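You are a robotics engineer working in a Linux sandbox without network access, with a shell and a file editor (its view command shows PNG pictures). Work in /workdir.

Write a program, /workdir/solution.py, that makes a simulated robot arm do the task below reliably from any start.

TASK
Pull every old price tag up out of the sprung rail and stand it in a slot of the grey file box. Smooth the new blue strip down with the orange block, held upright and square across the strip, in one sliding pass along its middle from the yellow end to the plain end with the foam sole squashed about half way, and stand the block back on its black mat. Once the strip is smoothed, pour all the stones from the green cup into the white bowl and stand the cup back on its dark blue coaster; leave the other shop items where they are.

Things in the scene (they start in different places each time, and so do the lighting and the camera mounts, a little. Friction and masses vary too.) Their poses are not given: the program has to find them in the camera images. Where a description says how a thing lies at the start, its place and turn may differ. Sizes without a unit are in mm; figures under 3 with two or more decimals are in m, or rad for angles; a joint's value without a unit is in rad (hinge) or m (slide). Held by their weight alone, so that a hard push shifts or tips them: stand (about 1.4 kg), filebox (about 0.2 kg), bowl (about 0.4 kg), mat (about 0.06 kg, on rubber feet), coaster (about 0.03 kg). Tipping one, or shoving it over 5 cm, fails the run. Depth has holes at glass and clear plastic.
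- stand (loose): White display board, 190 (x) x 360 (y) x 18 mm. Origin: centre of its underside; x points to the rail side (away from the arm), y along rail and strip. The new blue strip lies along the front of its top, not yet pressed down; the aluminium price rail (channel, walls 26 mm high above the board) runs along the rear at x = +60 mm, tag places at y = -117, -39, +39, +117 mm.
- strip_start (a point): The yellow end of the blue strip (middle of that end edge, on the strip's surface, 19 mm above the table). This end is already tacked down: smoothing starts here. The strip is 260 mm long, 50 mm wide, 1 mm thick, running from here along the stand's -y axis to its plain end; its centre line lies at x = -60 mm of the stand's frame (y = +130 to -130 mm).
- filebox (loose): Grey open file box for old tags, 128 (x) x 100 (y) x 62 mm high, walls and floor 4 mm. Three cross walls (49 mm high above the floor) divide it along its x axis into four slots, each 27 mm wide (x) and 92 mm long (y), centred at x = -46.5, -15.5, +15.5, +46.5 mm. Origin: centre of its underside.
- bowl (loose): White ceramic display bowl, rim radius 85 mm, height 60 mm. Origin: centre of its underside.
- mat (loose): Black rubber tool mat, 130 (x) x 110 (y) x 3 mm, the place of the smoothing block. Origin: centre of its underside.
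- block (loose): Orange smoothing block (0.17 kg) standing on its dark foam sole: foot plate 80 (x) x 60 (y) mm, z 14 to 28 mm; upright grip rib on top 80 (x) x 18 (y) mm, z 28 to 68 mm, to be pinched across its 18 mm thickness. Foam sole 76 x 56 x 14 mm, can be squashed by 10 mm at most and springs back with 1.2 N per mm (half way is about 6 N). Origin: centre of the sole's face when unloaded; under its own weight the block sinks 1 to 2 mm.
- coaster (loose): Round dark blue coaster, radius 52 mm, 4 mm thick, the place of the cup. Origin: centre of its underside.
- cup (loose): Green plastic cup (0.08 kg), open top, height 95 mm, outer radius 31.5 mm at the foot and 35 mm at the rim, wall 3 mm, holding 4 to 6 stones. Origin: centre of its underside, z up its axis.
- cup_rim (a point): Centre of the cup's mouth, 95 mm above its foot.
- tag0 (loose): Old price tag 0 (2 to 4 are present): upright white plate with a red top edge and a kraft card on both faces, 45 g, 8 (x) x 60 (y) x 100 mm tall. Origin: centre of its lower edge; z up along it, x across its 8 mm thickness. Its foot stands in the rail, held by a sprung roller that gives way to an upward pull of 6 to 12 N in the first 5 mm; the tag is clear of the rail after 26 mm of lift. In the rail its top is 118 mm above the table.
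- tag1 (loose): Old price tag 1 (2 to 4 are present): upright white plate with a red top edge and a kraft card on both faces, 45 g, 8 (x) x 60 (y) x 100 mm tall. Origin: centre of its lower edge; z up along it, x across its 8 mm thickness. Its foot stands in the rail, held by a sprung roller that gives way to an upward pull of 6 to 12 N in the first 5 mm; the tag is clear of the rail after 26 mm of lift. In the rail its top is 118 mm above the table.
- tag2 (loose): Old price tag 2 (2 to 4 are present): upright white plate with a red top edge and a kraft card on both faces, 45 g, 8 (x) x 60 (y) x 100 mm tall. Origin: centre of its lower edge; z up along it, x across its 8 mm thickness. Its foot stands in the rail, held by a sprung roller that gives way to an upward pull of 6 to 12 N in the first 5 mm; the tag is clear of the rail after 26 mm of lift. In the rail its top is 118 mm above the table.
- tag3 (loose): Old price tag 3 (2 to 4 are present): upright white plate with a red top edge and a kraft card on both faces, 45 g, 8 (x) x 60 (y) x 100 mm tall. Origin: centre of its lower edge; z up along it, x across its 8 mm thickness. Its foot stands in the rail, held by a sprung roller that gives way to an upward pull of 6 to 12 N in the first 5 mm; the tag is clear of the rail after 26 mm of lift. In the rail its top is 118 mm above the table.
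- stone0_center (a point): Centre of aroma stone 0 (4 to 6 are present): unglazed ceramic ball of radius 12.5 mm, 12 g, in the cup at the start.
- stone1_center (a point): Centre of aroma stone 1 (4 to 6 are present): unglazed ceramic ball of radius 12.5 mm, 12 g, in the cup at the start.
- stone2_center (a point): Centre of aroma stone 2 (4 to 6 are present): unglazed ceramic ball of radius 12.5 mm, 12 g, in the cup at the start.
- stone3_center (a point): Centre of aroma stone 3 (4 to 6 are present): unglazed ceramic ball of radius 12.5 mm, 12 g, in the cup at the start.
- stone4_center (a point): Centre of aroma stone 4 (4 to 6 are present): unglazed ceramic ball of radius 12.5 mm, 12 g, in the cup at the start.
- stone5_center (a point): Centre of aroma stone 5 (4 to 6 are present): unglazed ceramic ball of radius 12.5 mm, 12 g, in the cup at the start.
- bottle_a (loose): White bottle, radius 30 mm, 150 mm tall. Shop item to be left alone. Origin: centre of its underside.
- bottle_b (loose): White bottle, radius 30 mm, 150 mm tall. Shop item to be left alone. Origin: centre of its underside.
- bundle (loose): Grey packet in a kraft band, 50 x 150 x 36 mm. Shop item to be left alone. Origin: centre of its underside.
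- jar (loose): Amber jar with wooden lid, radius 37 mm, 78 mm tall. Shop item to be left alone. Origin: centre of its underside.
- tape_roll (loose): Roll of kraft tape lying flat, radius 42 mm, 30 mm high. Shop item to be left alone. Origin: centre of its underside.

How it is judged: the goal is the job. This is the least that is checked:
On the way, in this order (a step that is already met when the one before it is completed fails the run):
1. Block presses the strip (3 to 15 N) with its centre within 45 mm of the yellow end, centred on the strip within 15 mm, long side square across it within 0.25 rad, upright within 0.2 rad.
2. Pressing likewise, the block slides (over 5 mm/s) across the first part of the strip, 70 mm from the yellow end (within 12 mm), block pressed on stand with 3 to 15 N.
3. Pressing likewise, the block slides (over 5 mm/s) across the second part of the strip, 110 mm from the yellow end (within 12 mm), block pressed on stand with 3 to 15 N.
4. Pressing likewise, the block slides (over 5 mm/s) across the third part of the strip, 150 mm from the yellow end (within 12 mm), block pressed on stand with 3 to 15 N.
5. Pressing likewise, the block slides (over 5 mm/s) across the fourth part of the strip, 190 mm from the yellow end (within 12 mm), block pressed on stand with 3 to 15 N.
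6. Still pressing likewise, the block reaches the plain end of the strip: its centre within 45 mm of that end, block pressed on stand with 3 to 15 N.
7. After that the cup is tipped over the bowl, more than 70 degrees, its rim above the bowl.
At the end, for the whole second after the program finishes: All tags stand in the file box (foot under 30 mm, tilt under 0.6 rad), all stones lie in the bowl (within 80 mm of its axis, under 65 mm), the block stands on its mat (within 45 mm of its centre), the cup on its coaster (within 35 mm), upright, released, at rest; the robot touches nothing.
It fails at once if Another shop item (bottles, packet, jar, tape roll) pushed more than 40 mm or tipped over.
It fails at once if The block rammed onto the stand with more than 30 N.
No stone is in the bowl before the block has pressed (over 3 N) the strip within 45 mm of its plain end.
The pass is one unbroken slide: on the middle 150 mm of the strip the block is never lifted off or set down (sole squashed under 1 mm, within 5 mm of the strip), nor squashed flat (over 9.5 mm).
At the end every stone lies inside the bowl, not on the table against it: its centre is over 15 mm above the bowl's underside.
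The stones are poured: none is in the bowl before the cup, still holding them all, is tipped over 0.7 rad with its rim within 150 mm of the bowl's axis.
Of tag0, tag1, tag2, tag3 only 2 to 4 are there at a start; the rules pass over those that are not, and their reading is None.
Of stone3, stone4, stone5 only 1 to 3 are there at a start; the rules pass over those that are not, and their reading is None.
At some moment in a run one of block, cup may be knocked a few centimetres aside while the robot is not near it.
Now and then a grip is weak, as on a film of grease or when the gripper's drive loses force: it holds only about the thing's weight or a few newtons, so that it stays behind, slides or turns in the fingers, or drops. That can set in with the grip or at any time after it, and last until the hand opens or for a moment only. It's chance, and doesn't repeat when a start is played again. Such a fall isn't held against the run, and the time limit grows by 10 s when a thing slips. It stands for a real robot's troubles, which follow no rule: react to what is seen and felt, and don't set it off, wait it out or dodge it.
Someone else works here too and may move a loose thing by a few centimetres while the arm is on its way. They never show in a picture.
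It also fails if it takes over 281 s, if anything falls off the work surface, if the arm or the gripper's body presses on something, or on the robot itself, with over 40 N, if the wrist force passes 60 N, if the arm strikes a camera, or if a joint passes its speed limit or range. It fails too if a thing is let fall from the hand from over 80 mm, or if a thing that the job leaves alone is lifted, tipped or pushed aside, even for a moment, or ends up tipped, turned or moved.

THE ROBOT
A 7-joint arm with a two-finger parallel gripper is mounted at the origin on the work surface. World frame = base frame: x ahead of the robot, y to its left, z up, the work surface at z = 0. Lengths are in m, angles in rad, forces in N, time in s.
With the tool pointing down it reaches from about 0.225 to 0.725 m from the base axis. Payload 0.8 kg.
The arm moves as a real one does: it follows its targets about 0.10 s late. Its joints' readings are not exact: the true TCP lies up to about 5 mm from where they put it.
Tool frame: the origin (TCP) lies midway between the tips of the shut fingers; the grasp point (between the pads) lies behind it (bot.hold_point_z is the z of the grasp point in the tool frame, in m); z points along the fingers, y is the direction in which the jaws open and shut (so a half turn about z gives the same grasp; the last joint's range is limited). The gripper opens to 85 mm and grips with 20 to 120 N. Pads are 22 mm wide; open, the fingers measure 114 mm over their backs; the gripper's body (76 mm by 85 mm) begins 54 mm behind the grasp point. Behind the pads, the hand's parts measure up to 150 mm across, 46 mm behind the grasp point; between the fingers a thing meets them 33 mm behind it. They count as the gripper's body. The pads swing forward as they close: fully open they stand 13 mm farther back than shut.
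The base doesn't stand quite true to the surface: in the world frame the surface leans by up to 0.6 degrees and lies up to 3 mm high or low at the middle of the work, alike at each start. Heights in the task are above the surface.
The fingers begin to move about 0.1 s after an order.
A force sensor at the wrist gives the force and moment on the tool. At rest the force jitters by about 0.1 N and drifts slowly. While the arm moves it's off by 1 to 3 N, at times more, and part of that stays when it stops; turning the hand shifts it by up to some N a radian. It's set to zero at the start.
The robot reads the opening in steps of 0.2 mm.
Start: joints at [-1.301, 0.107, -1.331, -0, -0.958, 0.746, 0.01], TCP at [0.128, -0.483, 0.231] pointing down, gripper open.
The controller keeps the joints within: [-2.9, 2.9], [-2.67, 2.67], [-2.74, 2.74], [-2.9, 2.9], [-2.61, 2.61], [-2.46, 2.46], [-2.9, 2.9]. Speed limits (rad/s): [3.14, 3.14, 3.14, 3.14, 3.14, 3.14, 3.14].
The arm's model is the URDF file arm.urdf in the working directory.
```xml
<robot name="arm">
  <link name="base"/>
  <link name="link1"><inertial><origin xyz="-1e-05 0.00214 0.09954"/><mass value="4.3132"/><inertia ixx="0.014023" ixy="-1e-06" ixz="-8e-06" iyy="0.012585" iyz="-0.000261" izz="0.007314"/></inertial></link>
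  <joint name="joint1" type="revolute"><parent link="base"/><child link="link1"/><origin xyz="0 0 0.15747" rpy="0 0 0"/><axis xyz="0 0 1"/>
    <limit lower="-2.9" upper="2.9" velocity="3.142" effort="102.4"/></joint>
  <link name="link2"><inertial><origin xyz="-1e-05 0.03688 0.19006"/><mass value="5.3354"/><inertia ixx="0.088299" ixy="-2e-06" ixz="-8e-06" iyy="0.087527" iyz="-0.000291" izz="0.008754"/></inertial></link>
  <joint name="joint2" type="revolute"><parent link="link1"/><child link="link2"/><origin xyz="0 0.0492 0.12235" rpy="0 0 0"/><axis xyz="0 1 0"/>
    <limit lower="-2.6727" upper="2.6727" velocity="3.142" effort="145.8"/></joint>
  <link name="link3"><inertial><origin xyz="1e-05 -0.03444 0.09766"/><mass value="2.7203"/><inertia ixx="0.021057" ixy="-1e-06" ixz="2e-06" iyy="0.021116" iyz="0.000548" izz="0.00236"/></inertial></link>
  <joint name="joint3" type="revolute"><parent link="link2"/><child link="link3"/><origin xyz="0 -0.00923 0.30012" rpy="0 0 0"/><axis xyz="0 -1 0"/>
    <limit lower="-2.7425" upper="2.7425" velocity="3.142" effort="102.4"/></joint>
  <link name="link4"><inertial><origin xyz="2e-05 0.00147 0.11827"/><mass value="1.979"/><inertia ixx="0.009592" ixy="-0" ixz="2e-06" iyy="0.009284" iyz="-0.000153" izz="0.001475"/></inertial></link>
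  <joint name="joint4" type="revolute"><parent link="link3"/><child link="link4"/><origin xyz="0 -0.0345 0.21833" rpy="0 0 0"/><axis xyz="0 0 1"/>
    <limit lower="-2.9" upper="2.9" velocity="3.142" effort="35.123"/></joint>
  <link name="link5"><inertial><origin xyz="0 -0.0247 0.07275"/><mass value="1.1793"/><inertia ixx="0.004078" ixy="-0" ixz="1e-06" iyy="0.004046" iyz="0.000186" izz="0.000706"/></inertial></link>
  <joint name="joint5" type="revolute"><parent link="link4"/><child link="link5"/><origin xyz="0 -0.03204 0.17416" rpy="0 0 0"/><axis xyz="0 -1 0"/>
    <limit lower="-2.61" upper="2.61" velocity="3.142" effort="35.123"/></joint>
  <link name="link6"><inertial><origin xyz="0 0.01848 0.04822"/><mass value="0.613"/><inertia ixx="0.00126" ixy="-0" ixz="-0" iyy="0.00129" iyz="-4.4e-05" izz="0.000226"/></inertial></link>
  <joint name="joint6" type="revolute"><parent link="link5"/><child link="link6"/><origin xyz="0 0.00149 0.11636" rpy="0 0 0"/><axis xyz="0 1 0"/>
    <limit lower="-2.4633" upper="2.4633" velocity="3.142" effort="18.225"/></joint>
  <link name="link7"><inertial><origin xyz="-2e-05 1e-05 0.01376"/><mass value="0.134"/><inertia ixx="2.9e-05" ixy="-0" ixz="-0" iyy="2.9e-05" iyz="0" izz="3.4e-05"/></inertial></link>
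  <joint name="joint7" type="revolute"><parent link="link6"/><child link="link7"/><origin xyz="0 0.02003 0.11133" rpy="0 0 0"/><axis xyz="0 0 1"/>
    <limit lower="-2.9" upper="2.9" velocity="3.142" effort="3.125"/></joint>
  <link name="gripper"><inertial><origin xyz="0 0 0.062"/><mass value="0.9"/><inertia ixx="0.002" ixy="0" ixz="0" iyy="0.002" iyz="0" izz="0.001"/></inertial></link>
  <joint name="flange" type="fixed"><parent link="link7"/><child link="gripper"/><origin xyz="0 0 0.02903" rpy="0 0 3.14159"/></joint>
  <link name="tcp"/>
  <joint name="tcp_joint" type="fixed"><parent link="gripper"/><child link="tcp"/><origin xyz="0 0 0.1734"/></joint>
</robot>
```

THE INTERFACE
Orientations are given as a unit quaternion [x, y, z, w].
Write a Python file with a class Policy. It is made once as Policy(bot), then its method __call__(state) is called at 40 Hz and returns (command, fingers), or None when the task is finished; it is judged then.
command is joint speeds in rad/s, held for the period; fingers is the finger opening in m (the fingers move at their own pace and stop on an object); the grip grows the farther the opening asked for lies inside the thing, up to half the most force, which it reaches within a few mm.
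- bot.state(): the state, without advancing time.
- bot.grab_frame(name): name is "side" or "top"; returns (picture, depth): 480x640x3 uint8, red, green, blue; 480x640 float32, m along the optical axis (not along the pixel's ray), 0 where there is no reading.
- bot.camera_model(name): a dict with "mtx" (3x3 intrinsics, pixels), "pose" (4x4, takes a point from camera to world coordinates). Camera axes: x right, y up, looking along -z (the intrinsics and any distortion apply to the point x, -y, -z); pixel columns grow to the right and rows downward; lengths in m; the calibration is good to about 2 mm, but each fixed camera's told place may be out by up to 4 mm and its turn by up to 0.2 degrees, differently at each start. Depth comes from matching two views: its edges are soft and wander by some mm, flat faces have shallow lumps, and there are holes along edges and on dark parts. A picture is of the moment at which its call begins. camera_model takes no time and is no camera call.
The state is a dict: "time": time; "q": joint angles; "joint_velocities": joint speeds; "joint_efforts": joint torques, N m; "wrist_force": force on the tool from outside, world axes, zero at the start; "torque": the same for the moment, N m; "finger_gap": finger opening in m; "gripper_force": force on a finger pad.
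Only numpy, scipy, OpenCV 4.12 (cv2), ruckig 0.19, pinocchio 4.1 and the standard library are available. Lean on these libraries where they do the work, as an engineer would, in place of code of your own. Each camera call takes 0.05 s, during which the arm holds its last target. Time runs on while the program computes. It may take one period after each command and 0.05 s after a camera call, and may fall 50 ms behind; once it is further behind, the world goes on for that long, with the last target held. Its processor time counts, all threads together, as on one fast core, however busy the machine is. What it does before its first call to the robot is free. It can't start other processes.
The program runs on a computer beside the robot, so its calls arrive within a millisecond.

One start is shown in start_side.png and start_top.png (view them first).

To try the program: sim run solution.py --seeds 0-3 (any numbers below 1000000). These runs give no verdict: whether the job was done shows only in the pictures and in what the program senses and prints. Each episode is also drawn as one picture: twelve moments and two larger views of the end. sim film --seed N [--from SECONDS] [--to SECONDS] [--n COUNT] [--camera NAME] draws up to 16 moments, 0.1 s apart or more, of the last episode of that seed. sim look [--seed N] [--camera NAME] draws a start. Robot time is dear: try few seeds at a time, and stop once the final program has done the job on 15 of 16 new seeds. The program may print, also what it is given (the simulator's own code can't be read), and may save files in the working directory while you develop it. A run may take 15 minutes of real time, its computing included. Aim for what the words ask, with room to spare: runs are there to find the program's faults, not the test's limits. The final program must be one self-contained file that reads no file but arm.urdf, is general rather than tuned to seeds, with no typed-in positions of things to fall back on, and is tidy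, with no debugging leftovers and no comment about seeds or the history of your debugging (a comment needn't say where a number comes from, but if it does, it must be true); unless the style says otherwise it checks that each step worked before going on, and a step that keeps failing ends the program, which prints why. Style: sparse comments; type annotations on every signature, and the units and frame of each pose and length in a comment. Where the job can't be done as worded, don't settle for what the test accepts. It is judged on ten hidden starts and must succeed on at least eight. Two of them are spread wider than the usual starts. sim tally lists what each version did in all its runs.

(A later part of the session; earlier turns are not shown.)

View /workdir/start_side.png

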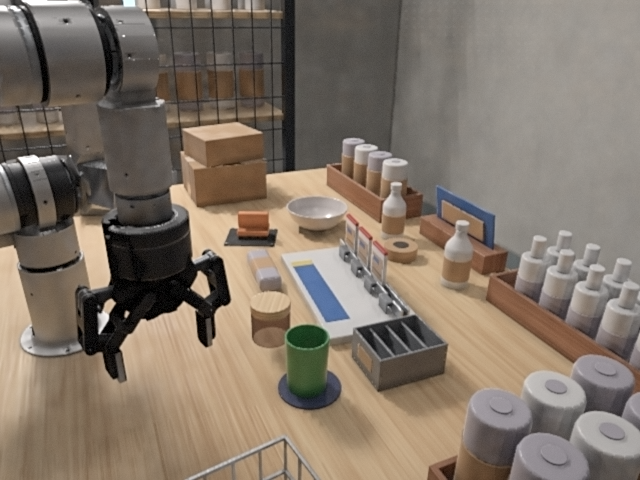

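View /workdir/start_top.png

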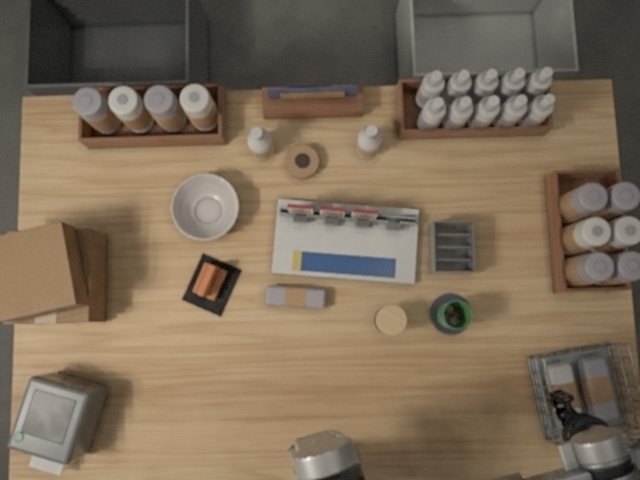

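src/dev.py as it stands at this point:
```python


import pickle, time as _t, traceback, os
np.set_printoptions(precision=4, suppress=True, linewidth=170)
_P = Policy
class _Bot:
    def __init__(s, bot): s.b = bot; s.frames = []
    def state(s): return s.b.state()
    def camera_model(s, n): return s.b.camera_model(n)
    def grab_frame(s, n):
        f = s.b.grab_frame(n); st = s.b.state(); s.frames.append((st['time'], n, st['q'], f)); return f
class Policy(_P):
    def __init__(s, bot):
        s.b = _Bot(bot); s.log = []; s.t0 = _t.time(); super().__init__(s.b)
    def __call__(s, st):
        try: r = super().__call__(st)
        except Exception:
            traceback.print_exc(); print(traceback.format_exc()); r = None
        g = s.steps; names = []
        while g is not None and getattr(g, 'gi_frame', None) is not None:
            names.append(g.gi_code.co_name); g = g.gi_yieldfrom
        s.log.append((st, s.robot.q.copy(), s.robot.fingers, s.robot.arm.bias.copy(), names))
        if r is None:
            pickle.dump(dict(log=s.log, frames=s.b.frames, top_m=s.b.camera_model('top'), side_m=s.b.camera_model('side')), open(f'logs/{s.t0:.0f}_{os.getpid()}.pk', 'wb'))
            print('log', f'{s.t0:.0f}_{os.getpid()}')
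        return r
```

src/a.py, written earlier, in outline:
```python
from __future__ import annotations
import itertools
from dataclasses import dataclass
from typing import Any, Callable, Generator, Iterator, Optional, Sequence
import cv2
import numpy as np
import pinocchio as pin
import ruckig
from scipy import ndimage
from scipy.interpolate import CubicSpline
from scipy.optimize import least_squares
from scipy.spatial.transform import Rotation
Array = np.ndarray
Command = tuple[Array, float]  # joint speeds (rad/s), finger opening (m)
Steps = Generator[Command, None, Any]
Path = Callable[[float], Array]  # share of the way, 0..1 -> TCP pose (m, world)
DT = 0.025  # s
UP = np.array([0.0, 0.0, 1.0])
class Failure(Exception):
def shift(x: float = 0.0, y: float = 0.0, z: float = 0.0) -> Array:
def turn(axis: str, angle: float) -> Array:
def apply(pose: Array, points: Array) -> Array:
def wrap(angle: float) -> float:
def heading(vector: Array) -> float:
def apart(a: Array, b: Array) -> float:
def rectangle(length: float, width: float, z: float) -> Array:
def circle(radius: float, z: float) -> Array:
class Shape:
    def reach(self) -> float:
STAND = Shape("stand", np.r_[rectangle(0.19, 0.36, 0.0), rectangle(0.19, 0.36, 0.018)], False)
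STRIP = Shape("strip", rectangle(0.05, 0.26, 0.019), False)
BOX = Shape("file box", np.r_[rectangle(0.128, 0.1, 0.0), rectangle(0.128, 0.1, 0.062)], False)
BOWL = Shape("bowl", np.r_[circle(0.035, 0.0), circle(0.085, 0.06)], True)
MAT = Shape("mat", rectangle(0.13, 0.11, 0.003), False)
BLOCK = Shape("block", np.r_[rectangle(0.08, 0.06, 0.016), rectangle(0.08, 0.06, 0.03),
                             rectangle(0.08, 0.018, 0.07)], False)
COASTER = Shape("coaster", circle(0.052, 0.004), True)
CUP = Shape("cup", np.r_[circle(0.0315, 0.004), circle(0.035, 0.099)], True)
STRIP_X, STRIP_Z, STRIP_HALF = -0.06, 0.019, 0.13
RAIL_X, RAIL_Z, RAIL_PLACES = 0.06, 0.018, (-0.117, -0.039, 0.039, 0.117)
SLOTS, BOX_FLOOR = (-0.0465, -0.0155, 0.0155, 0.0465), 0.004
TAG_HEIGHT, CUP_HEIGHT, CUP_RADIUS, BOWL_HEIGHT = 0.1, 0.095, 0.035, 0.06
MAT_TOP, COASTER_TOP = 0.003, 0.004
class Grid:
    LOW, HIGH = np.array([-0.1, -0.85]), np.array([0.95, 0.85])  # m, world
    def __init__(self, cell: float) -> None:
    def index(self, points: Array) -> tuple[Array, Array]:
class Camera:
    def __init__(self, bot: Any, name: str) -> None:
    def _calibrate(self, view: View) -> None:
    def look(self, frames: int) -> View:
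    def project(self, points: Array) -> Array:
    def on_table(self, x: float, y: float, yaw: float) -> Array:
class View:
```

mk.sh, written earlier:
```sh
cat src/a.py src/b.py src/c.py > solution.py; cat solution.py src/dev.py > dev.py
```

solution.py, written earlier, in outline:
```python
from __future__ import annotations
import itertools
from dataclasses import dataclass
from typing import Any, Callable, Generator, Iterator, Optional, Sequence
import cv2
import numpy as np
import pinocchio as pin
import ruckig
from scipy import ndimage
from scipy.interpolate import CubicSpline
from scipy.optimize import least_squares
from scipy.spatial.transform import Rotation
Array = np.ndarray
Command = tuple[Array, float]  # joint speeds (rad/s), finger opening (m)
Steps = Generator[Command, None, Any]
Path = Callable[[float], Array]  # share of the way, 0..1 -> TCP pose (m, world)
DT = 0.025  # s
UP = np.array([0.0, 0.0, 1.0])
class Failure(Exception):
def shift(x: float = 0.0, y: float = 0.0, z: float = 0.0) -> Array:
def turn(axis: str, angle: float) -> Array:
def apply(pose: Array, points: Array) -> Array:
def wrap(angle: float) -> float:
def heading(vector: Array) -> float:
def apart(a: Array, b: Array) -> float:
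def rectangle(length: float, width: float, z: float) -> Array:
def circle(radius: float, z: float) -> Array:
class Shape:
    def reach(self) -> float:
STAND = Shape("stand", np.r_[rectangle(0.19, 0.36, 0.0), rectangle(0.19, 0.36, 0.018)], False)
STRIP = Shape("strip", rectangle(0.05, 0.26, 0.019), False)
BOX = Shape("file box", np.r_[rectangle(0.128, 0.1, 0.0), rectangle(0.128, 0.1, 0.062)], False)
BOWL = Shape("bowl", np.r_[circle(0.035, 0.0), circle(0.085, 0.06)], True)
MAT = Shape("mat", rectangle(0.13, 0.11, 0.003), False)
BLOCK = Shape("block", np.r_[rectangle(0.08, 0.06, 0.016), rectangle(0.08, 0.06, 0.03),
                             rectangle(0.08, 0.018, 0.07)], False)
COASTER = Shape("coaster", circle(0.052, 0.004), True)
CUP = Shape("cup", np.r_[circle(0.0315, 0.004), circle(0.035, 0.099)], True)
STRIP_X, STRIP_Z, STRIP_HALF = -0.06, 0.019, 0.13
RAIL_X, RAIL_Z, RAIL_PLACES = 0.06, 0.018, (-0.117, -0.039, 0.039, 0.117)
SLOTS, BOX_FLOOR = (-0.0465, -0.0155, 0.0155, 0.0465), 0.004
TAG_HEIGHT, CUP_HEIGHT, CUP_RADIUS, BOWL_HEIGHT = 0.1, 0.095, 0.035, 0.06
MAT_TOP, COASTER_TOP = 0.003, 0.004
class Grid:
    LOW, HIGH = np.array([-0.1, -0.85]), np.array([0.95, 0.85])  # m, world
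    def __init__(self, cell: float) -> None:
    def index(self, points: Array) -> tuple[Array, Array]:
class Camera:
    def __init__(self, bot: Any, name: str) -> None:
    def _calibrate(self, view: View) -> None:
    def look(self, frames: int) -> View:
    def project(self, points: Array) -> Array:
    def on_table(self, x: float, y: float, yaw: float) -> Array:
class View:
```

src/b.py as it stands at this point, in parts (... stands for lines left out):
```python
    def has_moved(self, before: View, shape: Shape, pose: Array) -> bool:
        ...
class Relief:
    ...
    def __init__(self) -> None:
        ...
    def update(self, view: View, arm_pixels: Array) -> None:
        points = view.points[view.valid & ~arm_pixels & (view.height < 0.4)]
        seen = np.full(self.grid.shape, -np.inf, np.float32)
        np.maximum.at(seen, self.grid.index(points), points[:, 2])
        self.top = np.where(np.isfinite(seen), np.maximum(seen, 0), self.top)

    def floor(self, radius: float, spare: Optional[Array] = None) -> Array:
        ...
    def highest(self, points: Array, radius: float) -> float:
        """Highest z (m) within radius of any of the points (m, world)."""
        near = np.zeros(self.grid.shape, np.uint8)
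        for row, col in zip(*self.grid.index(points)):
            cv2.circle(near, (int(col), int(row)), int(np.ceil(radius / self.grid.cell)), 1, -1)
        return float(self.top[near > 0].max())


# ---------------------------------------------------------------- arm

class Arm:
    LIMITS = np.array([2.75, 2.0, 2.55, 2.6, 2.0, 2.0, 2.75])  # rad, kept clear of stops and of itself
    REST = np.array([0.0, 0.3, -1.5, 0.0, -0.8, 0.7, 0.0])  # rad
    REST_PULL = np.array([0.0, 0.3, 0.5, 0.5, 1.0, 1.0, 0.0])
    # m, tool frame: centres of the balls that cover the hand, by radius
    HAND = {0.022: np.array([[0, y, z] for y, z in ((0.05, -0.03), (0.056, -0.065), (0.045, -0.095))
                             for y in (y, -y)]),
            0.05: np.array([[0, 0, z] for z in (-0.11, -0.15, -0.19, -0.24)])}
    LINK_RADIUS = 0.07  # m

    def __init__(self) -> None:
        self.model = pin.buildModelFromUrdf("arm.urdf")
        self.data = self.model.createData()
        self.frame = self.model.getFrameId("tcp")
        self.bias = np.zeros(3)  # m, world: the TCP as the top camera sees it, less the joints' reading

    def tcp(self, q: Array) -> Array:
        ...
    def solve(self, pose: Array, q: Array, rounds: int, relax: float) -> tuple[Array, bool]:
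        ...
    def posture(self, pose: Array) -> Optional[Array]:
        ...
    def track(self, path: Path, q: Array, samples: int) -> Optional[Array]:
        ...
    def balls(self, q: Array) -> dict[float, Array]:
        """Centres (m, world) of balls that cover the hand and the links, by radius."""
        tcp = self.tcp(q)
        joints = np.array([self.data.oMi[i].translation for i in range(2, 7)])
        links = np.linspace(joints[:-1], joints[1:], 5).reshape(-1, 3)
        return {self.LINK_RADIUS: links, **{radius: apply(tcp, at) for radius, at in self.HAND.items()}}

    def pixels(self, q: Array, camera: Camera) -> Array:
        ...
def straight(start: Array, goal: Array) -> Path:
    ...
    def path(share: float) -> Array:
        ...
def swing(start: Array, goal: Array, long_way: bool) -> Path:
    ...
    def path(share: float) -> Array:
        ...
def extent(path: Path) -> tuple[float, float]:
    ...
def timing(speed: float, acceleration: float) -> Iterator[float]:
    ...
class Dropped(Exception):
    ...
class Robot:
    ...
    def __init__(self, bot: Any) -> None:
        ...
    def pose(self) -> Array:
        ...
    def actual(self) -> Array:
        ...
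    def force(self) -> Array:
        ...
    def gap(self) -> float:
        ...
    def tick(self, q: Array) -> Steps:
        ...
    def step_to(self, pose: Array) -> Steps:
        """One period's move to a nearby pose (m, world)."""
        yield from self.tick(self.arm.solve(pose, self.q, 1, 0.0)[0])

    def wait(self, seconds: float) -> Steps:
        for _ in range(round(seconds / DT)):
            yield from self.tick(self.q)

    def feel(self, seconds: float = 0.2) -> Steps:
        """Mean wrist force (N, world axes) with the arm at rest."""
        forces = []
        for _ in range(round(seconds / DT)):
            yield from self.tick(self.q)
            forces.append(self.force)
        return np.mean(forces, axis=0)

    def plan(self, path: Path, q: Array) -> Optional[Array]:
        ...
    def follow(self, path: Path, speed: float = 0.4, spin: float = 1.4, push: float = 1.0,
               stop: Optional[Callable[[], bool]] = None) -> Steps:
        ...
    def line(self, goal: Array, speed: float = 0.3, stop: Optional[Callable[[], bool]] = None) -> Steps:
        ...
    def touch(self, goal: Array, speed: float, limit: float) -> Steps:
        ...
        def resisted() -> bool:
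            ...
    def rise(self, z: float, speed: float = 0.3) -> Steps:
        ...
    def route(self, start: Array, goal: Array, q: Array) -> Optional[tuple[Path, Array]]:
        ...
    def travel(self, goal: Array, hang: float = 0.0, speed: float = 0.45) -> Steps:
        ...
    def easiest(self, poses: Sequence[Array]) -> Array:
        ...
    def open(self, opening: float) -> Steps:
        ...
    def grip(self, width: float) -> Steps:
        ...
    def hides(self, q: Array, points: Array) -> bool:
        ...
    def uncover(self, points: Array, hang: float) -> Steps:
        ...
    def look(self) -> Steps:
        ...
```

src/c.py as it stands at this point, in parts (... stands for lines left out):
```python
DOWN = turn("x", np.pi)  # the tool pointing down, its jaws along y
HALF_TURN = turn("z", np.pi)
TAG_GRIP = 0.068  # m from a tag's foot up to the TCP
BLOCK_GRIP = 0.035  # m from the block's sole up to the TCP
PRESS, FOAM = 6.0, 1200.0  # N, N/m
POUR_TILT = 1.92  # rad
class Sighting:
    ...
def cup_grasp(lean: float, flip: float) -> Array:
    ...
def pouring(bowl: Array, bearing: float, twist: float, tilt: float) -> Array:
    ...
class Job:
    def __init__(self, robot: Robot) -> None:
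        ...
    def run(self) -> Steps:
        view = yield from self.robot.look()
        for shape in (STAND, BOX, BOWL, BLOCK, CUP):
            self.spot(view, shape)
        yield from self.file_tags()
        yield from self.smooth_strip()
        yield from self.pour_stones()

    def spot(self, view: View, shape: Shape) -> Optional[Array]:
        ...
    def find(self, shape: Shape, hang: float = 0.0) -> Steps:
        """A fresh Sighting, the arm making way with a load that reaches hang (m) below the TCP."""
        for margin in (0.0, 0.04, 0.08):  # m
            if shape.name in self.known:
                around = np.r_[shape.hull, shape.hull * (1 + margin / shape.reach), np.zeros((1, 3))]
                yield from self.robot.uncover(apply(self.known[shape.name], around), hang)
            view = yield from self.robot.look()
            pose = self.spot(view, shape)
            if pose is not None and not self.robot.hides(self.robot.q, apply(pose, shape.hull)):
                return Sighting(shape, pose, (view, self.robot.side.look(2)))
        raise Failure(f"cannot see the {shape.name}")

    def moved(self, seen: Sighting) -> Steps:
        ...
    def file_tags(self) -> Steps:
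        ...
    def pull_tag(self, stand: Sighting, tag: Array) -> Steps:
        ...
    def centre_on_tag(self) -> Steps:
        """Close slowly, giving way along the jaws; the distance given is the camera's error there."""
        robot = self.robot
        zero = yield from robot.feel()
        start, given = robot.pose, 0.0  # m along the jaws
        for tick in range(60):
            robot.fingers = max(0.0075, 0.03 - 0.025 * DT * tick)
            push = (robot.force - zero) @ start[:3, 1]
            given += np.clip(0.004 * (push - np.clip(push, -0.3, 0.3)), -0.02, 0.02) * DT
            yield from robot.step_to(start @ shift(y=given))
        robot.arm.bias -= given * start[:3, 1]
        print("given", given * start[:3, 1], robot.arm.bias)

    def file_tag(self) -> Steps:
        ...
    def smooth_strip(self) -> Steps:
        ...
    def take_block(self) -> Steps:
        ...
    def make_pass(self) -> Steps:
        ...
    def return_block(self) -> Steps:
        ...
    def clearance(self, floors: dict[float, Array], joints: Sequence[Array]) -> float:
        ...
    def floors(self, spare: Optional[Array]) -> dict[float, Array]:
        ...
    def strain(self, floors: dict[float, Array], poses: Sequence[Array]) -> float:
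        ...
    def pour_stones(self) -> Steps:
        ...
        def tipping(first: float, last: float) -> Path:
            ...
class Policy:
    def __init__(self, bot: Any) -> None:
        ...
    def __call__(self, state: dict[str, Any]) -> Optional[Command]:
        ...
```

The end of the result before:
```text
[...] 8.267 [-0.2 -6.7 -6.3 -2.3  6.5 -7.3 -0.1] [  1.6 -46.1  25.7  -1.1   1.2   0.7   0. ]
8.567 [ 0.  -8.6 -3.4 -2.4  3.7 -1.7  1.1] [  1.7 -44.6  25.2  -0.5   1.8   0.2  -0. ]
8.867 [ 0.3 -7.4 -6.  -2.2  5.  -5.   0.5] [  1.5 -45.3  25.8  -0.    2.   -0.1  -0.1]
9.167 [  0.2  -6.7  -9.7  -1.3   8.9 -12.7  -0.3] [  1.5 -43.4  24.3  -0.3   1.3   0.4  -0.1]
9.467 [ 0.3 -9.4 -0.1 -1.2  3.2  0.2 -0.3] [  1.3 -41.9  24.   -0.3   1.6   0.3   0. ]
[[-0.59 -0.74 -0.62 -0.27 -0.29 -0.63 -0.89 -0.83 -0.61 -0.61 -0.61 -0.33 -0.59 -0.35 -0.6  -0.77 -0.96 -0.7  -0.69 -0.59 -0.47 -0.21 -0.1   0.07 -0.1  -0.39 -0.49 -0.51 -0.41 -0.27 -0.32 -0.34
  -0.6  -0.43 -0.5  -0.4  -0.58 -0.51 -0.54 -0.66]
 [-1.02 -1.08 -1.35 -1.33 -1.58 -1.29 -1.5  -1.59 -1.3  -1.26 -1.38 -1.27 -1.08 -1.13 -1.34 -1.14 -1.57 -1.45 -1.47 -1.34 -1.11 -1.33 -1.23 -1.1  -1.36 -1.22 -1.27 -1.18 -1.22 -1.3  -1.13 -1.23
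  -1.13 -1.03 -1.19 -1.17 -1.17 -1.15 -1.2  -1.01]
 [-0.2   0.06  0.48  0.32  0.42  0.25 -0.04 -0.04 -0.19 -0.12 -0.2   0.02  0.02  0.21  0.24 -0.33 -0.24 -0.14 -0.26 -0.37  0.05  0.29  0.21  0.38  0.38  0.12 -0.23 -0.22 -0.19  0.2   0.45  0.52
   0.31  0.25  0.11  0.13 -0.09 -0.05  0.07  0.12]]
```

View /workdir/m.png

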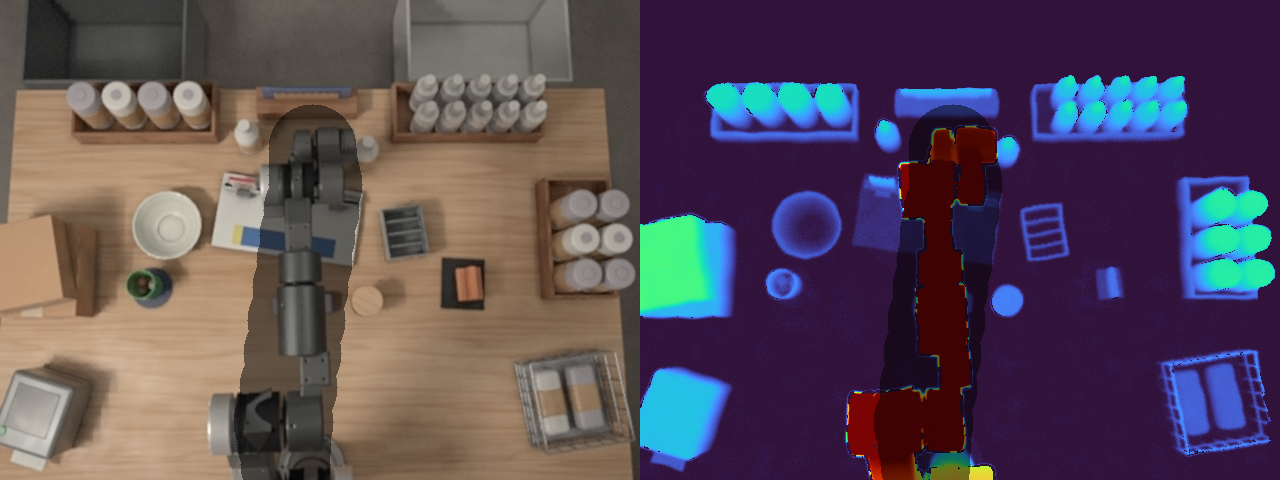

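```bash
cd /workdir; cat > ed.py <<'E'
class Ed:
    def __init__(s,f): s.f='src/'+f; s.s=open(s.f).read()
    def R(s,a,b):
        assert s.s.count(a)==1,(s.s.count(a),a)
        s.s=s.s.replace(a,b);s.w()
    def B(s,a,b,new):
        i=s.s.index(a);j=s.s.index(b,i);s.s=s.s[:i]+new+s.s[j:];s.w()
    def w(s): open(s.f,'w').write(s.s)
E
python3 - <<'E'
from ed import Ed
b=Ed('b.py');c=Ed('c.py')
b.R("""        points = view.points[view.valid & ~arm_pixels & (view.height < 0.4)]
""","""        aloft = cv2.dilate((view.height > 0.3).astype(np.uint8), np.ones((11, 11), np.uint8)) > 0
        points = view.points[view.valid & ~arm_pixels & ~aloft]
""")
b.R("""        return {self.LINK_RADIUS: links,""","""        motors = [self.data.oMi[joint].act(np.array([0, y, 0])) for joint, y in self.MOTORS]
        return {self.LINK_RADIUS: np.r_[links, motors],
               """)
b.R("""    LINK_RADIUS = 0.07  # m
""","""    LINK_RADIUS = 0.07  # m
    MOTORS = ((3, 0.05), (3, 0.11), (5, 0.04), (6, -0.03))  # joint, m along its y axis: housings that stick out
""")
b.R("""    def feel(self""","""    def wake(self) -> Steps:
        \"\"\"Stir every joint, since they start a little off the controller's target, and take up their readings.\"\"\"
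        start = self.q
        for share in timing(3.0, 12.0):
            yield from self.tick(start + share * np.array([0.04, -0.05, 0.04, 0.04, 0.04, 0.04, 0.04]))
        yield from self.wait(0.5)
        self.q = np.array(self.state["q"])

    def feel(self""")
c.R("""        view = yield from self.robot.look()
        for shape in (STAND""","""        yield from self.robot.wake()
        view = yield from self.robot.look()
        for shape in (STAND""")
c.B("        for tick in range(60):","        robot.arm.bias -=","""        for tick in range(70):
            robot.fingers = max(0.0, 0.026 - 0.022 * DT * tick)
            push = (robot.force - zero) @ start[:3, 1]
            given += np.clip(0.004 * (push - np.clip(push, -0.4, 0.4)), -0.015, 0.015) * DT
            yield from robot.step_to(start @ shift(y=given))
""")
E
sh mk.sh; time sim run dev.py --seeds 0
```

```text
seed 0: stopped at 88.73 s: the program stopped with an error, or used up its computing time (88.73 s, 0.55 s of it while the program computed)
  peaks (forces smoothed over 0.04 s; joint_speed as a share of its limit): {'wrist_N': 7.41, 'joint_speed': 0.4}; upsets: ['block knocked at 49.5 s']
  printed:
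    Traceback (most recent call last):
      File "/workdir/dev.py", line 1021, in __call__
        pickle.dump(dict(log=s.log, frames=s.b.frames, top_m=s.b.camera_model('top'), side_m=s.b.camera_model('side')), open(f'logs/{s.t0:.0f}_{os.getpid()}.pk', 'wb'))
        ~~~~~~~~~~~^^^^^^^^^^^^^^^^^^^^^^^^^^^^^^^^^^^^^^^^^^^^^^^^^^^^^^^^^^^^^^^^^^^^^^^^^^^^^^^^^^^^^^^^^^^^^^^^^^^^^^^^^^^^^^^^^^^^^^^^^^^^^^^^^^^^^^^^^^^^^^^^^^^^^
    OSError: [Errno 27] File too large
    given [-0.0002  0.     -0.    ] [ 0.0002 -0.      0.    ]
    seat [-0.0004  0.0006 -0.0001]
    given [-0.0008  0.0001 -0.    ] [ 0.001  -0.0001  0.    ]
    seat [-0.0001  0.0003 -0.0002]
    given [-0.0006  0.0001 -0.    ] [ 0.0015 -0.0002  0.    ]
    seat [-0.0001  0.0004 -0.0004]
    press 6.314191668517562 [ 0.0009 -0.0006  0.0088] 70.475 [-0.3777 -0.227  -1.776 ]
    end [-0.1748  1.4115  6.7602] [-0.1426  0.2028  0.0001] 77.175
    mat [0.0002 0.0001 0.003 ]
    block left [-0.0038 -0.0021  0.0349] [-0.0562 -0.9984  0.0061]
    [[0.01 0.79 3.14]
     [0.09 1.96 0.  ]
     [0.09 1.57 0.  ]
     [0.1  0.   0.  ]
     [0.12 5.5  0.  ]]
    Stopped: the arm cannot follow the path it needs.
seed 0 drawn, picture: /workdir/pics/film_27_0.png
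1 run

real	3m18.692s
user	0m0.032s
sys	0m0.014s
```

View /workdir/pics/film_27_0.png

```bash
cd /workdir; ls -la logs
```

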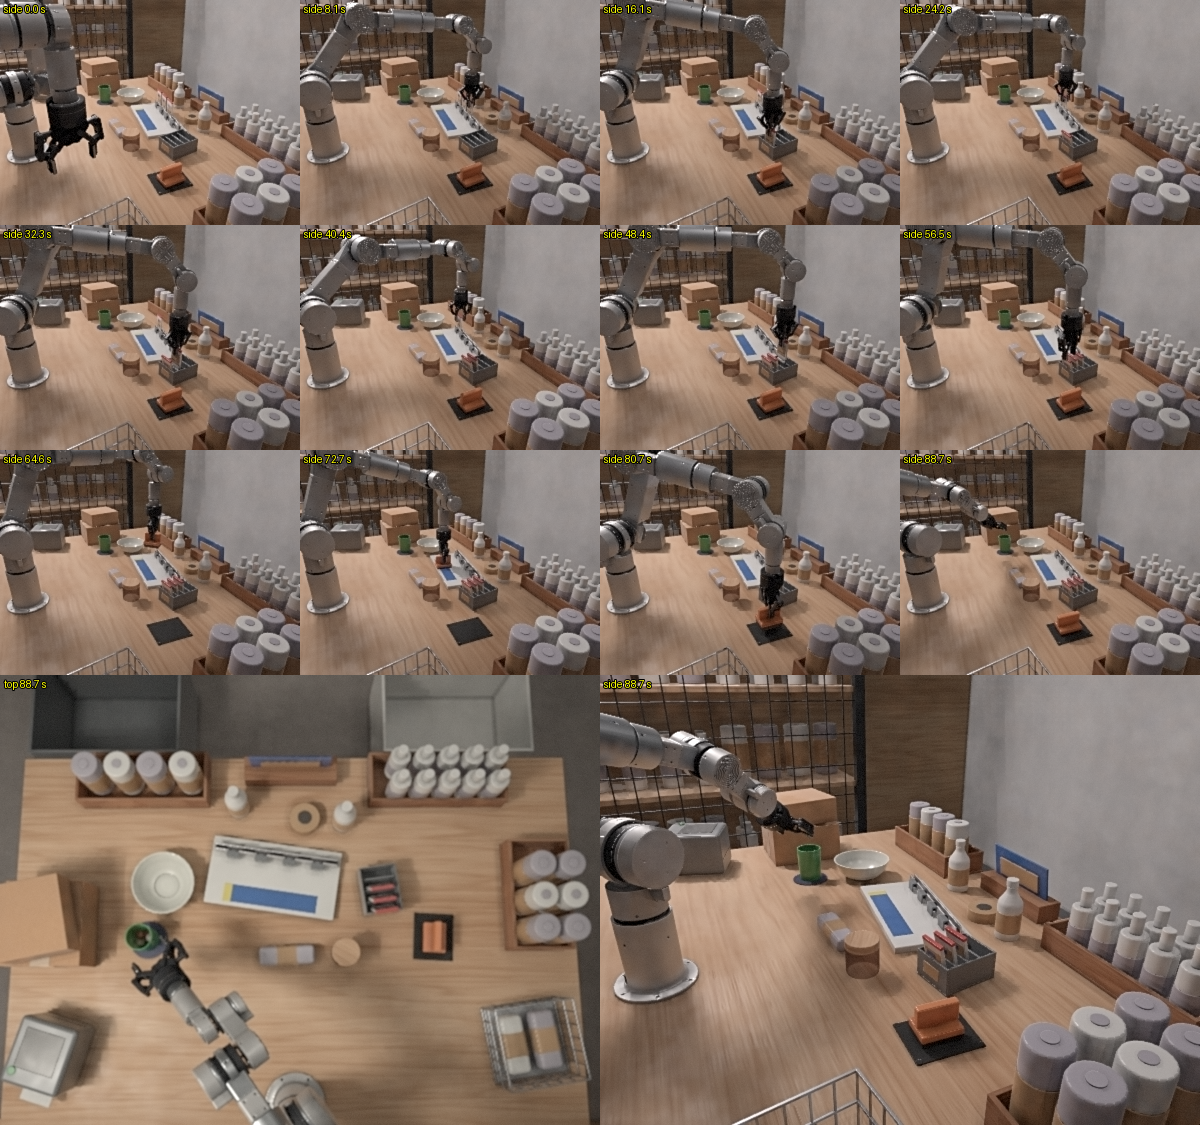

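```text
total 126640
drwxr-xr-x 2 agent agent     4096 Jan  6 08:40 .
drwxr-xr-x 6 agent agent     4096 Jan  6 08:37 ..
-rw-r--r-- 1 agent agent 62561200 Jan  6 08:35 1799224519_7938.pk
-rw-r--r-- 1 agent agent 67108864 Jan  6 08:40 1799224623_9656.pk
```

```bash
cd /workdir; rm logs/*; python3 - <<'E'
from ed import Ed
a=Ed('a.py');b=Ed('b.py');c=Ed('c.py');d=Ed('dev.py')
d.R("f = s.b.grab_frame(n); st","t = _t.time(); f = s.b.grab_frame(n); s.ct += _t.time() - t; st")
d.R("s.frames = []","s.frames = []; s.ct = 0")
d.B("            pickle.dump","        return r","""            name = f'logs/{s.t0:.0f}_{os.getpid()}'
            pickle.dump(dict(log=s.log, top_m=s.b.camera_model('top'), side_m=s.b.camera_model('side')), open(name + '.pk', 'wb'))
            for k in range(0, len(s.b.frames), 25):
                pickle.dump(s.b.frames[k:k + 25], open(f'{name}.f{k:03d}', 'wb'))
            print('log', name, len(s.b.frames), 'frames', round(s.b.ct), 'of', round(_t.time() - s.t0), 's real')
""")
b.R("""    def pixels(self""","""    def self_clearance(self, balls: dict[float, Array]) -> float:
        \"\"\"Least distance (m) from the hand's balls to the base column and the shoulder on top of it.\"\"\"
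        room = np.inf
        for radius in self.HAND:
            x, y, z = balls[radius].T
            shoulder = np.sqrt(x * x + y * y + (z - 0.28) ** 2) - 0.14
            room = min(room, np.min(np.minimum(np.hypot(x, y) - 0.09, shoulder)) - radius)
        return float(room)

    def pixels(self""")
b.R("LIMITS = np.array([2.75, 2.0, 2.55, 2.6, 2.0, 2.0, 2.75])","LIMITS = np.array([2.8, 2.0, 2.6, 2.6, 2.0, 2.0, 2.8])")
b.B("    def route(","    def easiest(",'''    def rehearse(self, paths: Sequence[Path], q: Array) -> Optional[Array]:
        """Joints along paths followed in turn from q; None if the arm cannot follow them."""
        joints = np.array([q])
        for path in paths:
            more = self.plan(path, joints[-1])
            if more is None:
                return None
            joints = np.r_[joints, more]
        return joints

    def route(self, q: Array, goal: Array, hang: float) -> Optional[list[Path]]:
        """Paths up, across and down from q to a pose (m, world), for a load hang (m) below the TCP."""
        start = self.arm.tcp(q)
        way = swing(start, goal, False)
        points = np.array([way(share)[:3, 3] for share in np.linspace(0, 1, 30)])
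        level = max(self.relief.highest(points, 0.055) + hang + 0.025, self.relief.highest(points, 0.1) - 0.01)
        first, last = (shift(z=max(0.0, level - pose[2, 3])) @ pose for pose in (start, goal))
        for long_way in (False, True):
            paths = [straight(start, first), swing(first, last, long_way), straight(last, goal)]
            if self.rehearse(paths, q) is not None:
                return paths
        return None

    def travel(self, goal: Array, hang: float = 0.0, speed: float = 0.45) -> Steps:
        """Go over everything to a pose (m, world) at speed (m/s), with a load hang (m) below the TCP."""
        paths = self.route(self.q, goal, hang)
        if paths is None:
            raise Failure("no route to the next place")
        for path in paths:
            yield from self.follow(path, speed)

''')
b.R("""            if q is not None and not self.hides(q, points):
""","""            if q is not None and not self.hides(q, points) and self.route(self.q, pose, hang):
""")
b.R("self.top.look(3)","self.top.look(2)")
c.R("old.camera.look(2)","old.camera.look(1)")
c.R("self.robot.side.look(2)))","self.robot.side.look(1)))")
c.R("BLOCK_GRIP = 0.035  # m from the block's sole up to the TCP","BLOCK_GRIP = 0.028  # m from the block's sole up to the TCP: the fingertips rest on its foot plate")
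c.B("        if (yield from robot.touch(grasp, 0.06, 5.0)):","        if not (yield from robot.grip(0.018))","""        yield from robot.touch(grasp @ shift(z=-0.012), 0.06, 5.0)
        yield from robot.open(0.028)
        yield from robot.touch(grasp @ shift(z=0.012), 0.015, 1.5)
        print("block touch", (np.linalg.inv(grasp) @ robot.actual)[:3, 3])
""")
c.B("    def clearance(","class Policy",'''    def clearance(self, floors: dict[float, Array], joints: Sequence[Array]) -> float:
        """Least room (m) that the arm has at these joints, over the scene and from itself."""
        room = np.inf
        for q in joints:
            balls = self.robot.arm.balls(q)
            room = min(room, self.robot.arm.self_clearance(balls), *(
                np.min(centres[:, 2] - floors[radius][self.robot.relief.grid.index(centres)])
                for radius, centres in balls.items()))
        return float(room)

    def floors(self, spare: Optional[Array]) -> dict[float, Array]:
        """Relief floors for each size of ball, leaving out the cup at the pose spare (m, world)."""
        return {radius: self.robot.relief.floor(radius, spare) for radius in (Arm.LINK_RADIUS, *Arm.HAND)}

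    def strain(self, floors: dict[float, Array], poses: Sequence[Array]) -> float:
        """How hard the TCP poses (m, world) are to take up; infinite if out of reach or too tight."""
        joints = []
        for pose in poses:
            joints.append(self.robot.arm.posture(pose))
            if joints[-1] is None:
                return np.inf
        room = self.clearance(floors, joints)
        if room < 0.005:
            return np.inf
        bend = np.max((np.abs(joints) / Arm.LIMITS)[:, 2:], axis=0)
        stretch = max(0.0, np.max(np.array(joints)[:, 2]) + 0.9)
        return float(np.sum(bend ** 6) + 2 * stretch + 40 * max(0.0, 0.025 - room))

    def workable(self, floors: dict[float, Array], q: Array, hang: float, paths: Sequence[Path]) -> Optional[Array]:
        """Joints after travelling from q to the paths and following them; None if that cannot be done."""
        route = self.robot.route(q, paths[0](0.0), hang)
        joints = None if route is None else self.robot.rehearse([*route, *paths], q)
        return None if joints is None or self.clearance(floors, joints[::2]) < 0.0 else joints[-1]

    def plan_pour(self, floors: dict[float, Array], q: Array, bowl: Array, in_cup: Array) -> Optional[Pour]:
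        """The easiest Pour over the bowl (m, world) from q, the TCP being at in_cup (m, cup frame)."""
        pours = [Pour(bowl, bearing, twist, in_cup) for bearing in BEARINGS for twist in (-0.5, 0.0, 0.5)]
        for pour in ranked(pours, lambda pour: self.strain(floors, [pour.tcp(POUR_TILT), pour.tcp(0.0)])):
            if self.workable(floors, q, CUP_HANG, [pour.path(0.0, POUR_TILT), pour.path(POUR_TILT, 0.0)]) is not None:
                return pour
        return None

    def plan_cup_grasp(self, cup: Array) -> tuple[Array, Array]:
        """A grasp from which the cup (m, world) can be poured: TCP pose (m, world), and in the cup's frame."""
        floors = self.floors(cup)
        for lean in (0.96, 0.8, 1.15):  # rad
            holds = [cup_grasp(lean, flip) for flip in (0.0, np.pi)]
            grasps = [(cup @ turn("z", bearing) @ hold, hold) for bearing in BEARINGS for hold in holds]
            for grasp, hold in ranked(grasps, lambda g: self.strain(floors, [g[0], g[0] @ BACK_OFF]))[:6]:
                q = self.workable(floors, self.robot.q, 0.02, [straight(grasp @ BACK_OFF, grasp)])
                if q is not None and self.plan_pour(floors, q, self.known[BOWL.name], hold) is not None:
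                    return grasp, hold
        raise Failure("there is no room to take the cup and pour from it")

    def plan_cup_seat(self, coaster: Array, in_cup: Array) -> Array:
        """TCP pose (m, world) that stands the cup on the coaster (m, world); in_cup is m, cup frame."""
        floors = self.floors(coaster)
        seats = [coaster @ shift(z=COASTER_TOP) @ turn("z", bearing) @ in_cup for bearing in BEARINGS]
        for seat in ranked(seats, lambda seat: self.strain(floors, [seat, seat @ BACK_OFF])):
            paths = [straight(shift(z=0.025) @ seat, seat), straight(seat, seat @ BACK_OFF)]
            if self.workable(floors, self.robot.q, CUP_HANG, paths) is not None:
                return seat
        raise Failure("there is no room to stand the cup on its coaster")

    def pour_stones(self) -> Steps:
        robot = self.robot
        self.known[COASTER.name] = self.known[CUP.name]
        for _ in range(4):
            cup = yield from self.find(CUP)
            grasp, in_cup = self.plan_cup_grasp(cup.pose)
            robot.fingers = 0.085
            yield from robot.travel(grasp @ BACK_OFF, 0.02)
            if (yield from self.moved(cup)):
                continue
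            if (yield from robot.touch(grasp, 0.06, 4.0)):
                print("cup touch", (np.linalg.inv(grasp) @ robot.actual)[:3, 3])
            if (yield from robot.grip(0.068)):
                break
            print("gap", robot.gap)
            yield from robot.open(0.085)
            yield from robot.line(grasp @ BACK_OFF)
        print("cup gap", robot.gap, robot.state["gripper_force"], robot.state["time"])
        yield from robot.rise(robot.pose[2, 3] + 0.03, 0.08)
        bowl = yield from self.find(BOWL, CUP_HANG)
        pour = self.plan_pour(self.floors(cup.pose), robot.q, bowl.pose, in_cup)
        yield from robot.travel(pour.tcp(0.0), CUP_HANG, 0.3)
        yield from robot.follow(pour.path(0.0, 0.8), spin=0.8)
        print("bowl moved", (yield from self.moved(bowl)), robot.state["time"])
        yield from robot.follow(pour.path(0.8, POUR_TILT), spin=0.3)
        yield from robot.wait(1.0)
        yield from robot.look()
        robot.side.look(1)
        yield from robot.follow(pour.path(POUR_TILT, 0.0), spin=1.0)
        coaster = yield from self.find(COASTER, CUP_HANG)
        seat = self.plan_cup_seat(coaster.pose, in_cup)
        yield from robot.travel(shift(z=0.025) @ seat, CUP_HANG)
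        print("coaster moved", (yield from self.moved(coaster)))
        yield from robot.touch(shift(z=-0.015) @ seat, 0.015, 2.0)
        print("coaster", robot.actual[:3, 3] - seat[:3, 3])
        yield from robot.open(0.085)
        yield from robot.line(robot.pose @ BACK_OFF, 0.12)
        yield from robot.rise(0.2)
        yield from self.find(CUP)


''')
c.B("def pouring(","class Job",'''def ranked(options: Sequence[Any], cost: Callable[[Any], float]) -> list[Any]:
    """The options of finite cost, cheapest first."""
    costs = [cost(option) for option in options]
    return [options[i] for i in np.argsort(costs) if np.isfinite(costs[i])]


@dataclass
class Pour:
    bowl: Array  # m, world
    bearing: float  # rad, bowl frame: the way the cup is tipped
    twist: float  # rad: the cup's turn about its own axis
    in_cup: Array  # m, cup frame: the TCP

    def tcp(self, tilt: float) -> Array:
        """TCP pose (m, world) with the cup tipped by tilt (rad), its lip as low over the bowl as its foot allows."""
        foot_drop = CUP_HEIGHT * (np.cos(tilt) + np.hypot(np.cos(tilt), 0.1)) / 2  # m below the lip
        lip = self.bowl @ turn("z", self.bearing) @ shift(x=-0.022, z=BOWL_HEIGHT + 0.014 + foot_drop)
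        return lip @ turn("y", tilt) @ shift(x=-CUP_RADIUS, z=-CUP_HEIGHT) @ turn("z", self.twist) @ self.in_cup

    def path(self, first: float, last: float) -> Path:
        """From one tilt (rad) to another."""
        return lambda share: self.tcp(first + share * (last - first))


''')
c.R("POUR_TILT = 1.92  # rad\n","""POUR_TILT = 1.92  # rad
CUP_HANG = 0.07  # m from the TCP down to the held cup's foot
BACK_OFF = shift(z=-0.08)  # m, tool frame: from a grasp of the cup to where the fingers are clear of it
BEARINGS = np.arange(16) * np.pi / 8  # rad
""")
a.R("import itertools\n","")
E
sh mk.sh; cat > plt.py <<'E'
from solution import *
import time,pickle,sys
np.set_printoptions(precision=2,suppress=True,linewidth=200)
class Bot:
    def __init__(s,d): s.d=d;s.k=0
    def state(s): return s.d['state']
    def camera_model(s,n): return s.d[n+'_m']
    def grab_frame(s,n): s.k+=1; return s.d[n][s.k%3]
def drain(g):
    try:
        while True: next(g)
    except StopIteration as e: return e.value
if __name__=='__main__':
  for i in range(24):
    r=Robot(Bot(pickle.load(open(f'data/t{i}.pk','rb'))));j=Job(r);v=drain(r.look())
    for s in(STAND,BOX,BOWL,BLOCK,CUP): j.spot(v,s)
    k=j.known
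    drain(r.travel(k['block']@shift(z=.12)@DOWN@HALF_TURN))
    t=time.time();g,h=j.plan_cup_grasp(k['cup']);t=time.time()-t
    drain(r.travel(g@BACK_OFF,.02));drain(r.line(g));qg=r.q;fl=j.floors(k['cup']);cg=j.clearance(fl,[r.q])
    drain(r.rise(r.pose[2,3]+.03));drain(r.uncover(apply(k['bowl'],BOWL.hull),.07))
    p=j.plan_pour(fl,r.q,k['bowl'],h);drain(r.travel(p.tcp(0),.07));q0=r.q;drain(r.follow(p.path(0,POUR_TILT)));q1=r.q;cp=j.clearance(fl,[r.q]);drain(r.follow(p.path(POUR_TILT,0)))
    drain(r.uncover(apply(k['cup'],COASTER.hull),.07));j.plan_cup_seat(k['cup'],h)
    print(i,f'{t:.2f}',k['cup'][:2,3],k['bowl'][:2,3],qg,f'{cg:.3f}',q0,q1,f'{cp:.3f}',p.twist,round(h[2,2],2))
E
python3 plt.py
```

```text
0 0.14 [0.44 0.41] [0.59 0.36] [ 0.22  0.61 -1.47  0.95 -0.76  0.65  1.06] 0.027 [ 0.04  0.92 -0.83  0.92 -0.73  0.93  1.28] [ 0.97  0.55 -1.62 -1.27 -0.64  0.45  2.56] 0.030 -0.5 -0.57
1 0.14 [ 0.31 -0.35] [0.53 0.4 ] [-1.29  0.79 -1.14  0.59 -0.95  1.02  0.69] 0.033 [ 0.1   0.74 -1.09  0.93 -0.77  0.8   1.25] [ 1.11  0.54 -1.62 -1.21 -0.68  0.52  2.59] 0.029 -0.5 -0.57
2 0.11 [0.36 0.25] [0.52 0.43] [ 1.17  0.59 -1.48 -0.64 -0.94  0.86 -0.7 ] 0.050 [ 1.25  0.55 -1.42 -1.01 -0.71  0.61 -1.26] [ 0.23  0.72 -1.3   1.08 -0.74  0.7  -2.55] 0.026 0.5 -0.57
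3 0.13 [0.44 0.32] [ 0.58 -0.41] [ 0.14  0.82 -1.12  0.74 -0.88  0.94  0.89] 0.023 [-1.13  0.56 -1.34  1.02 -0.68  0.58  1.37] [-0.18  0.89 -1.06 -1.06 -0.72  0.79  2.52] 0.032 -0.5 -0.57
4 0.12 [0.42 0.34] [ 0.59 -0.39] [ 0.18  0.78 -1.21  0.75 -0.87  0.89  0.88] 0.050 [-1.1   0.53 -1.41  1.03 -0.67  0.55  1.35] [-0.14  0.91 -1.05 -1.05 -0.73  0.8   2.54] 0.038 -0.5 -0.57
5 0.13 [ 0.35 -0.38] [0.54 0.41] [-1.35  0.66 -1.35  0.77 -0.88  0.84  0.88] 0.037 [ 0.11  0.78 -1.04  0.93 -0.76  0.81  1.27] [ 1.1   0.58 -1.56 -1.21 -0.68  0.52  2.56] 0.030 -0.5 -0.57
6 0.11 [0.36 0.37] [ 0.59 -0.29] [ 0.25  0.66 -1.39  0.78 -0.87  0.81  0.88] 0.040 [-1.01  0.66 -1.22  0.95 -0.75  0.73  1.24] [ 0.02  0.6  -1.54 -1.17 -0.7   0.57  2.6 ] 0.033 -0.5 -0.57
7 0.12 [0.34 0.38] [ 0.65 -0.29] [ 1.39  0.68 -1.39 -0.75 -0.89  0.82 -0.82] 0.034 [ 0.11  0.72 -1.18 -0.99 -0.71  0.68 -1.29] [-0.85  0.77 -1.23  1.11 -0.7   0.66 -2.49] 0.027 0.5 -0.57
8 0.12 [0.38 0.25] [ 0.46 -0.46] [ 0.05  0.61 -1.42  0.67 -0.93  0.88  0.75] 0.057 [-1.36  0.57 -1.34  0.97 -0.75  0.69  1.25] [-0.3   0.59 -1.52 -1.13 -0.72  0.61  2.61] 0.034 -0.5 -0.57
9 0.11 [0.36 0.37] [0.57 0.37] [ 0.25  0.65 -1.4   0.78 -0.87  0.81  0.88] 0.037 [ 0.06  0.86 -0.93  0.92 -0.74  0.88  1.26] [ 1.02  0.56 -1.61 -1.25 -0.65  0.47  2.57] 0.033 -0.5 -0.57
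10 0.11 [ 0.37 -0.36] [ 0.57 -0.43] [-0.23  0.67 -1.39 -0.78 -0.87  0.82 -0.85] 0.030 [-0.13  0.89 -0.91 -0.95 -0.71  0.85 -1.29] [-1.07  0.65 -1.41  1.18 -0.66  0.53 -2.48] 0.031 0.5 -0.57
11 0.11 [0.41 0.36] [0.56 0.31] [ 0.22  0.78 -1.2   0.78 -0.87  0.88  0.91] 0.025 [-0.03  0.83 -0.96  0.86 -0.81  0.97  1.14] [ 0.91  0.98 -0.85 -0.83 -0.79  1.03  2.09] 0.049 0.0 -0.57
12 0.11 [0.39 0.23] [0.63 0.33] [ 0.01  0.65 -1.37  0.65 -0.94  0.91  0.73] 0.052 [-0.04  0.63 -1.26  0.99 -0.69  0.64  1.34] [ 0.93  0.82 -1.18 -1.09 -0.71  0.71  2.53] 0.035 -0.5 -0.57
Traceback (most recent call last):
  File "/workdir/plt.py", line 18, in <module>
    drain(r.travel(k['block']@shift(z=.12)@DOWN@HALF_TURN))
    ~~~~~^^^^^^^^^^^^^^^^^^^^^^^^^^^^^^^^^^^^^^^^^^^^^^^^^^
  File "/workdir/plt.py", line 11, in drain
    while True: next(g)
                ~~~~^^^
  File "/workdir/solution.py", line 640, in travel
    raise Failure("no route to the next place")
solution.Failure: no route to the next place
```

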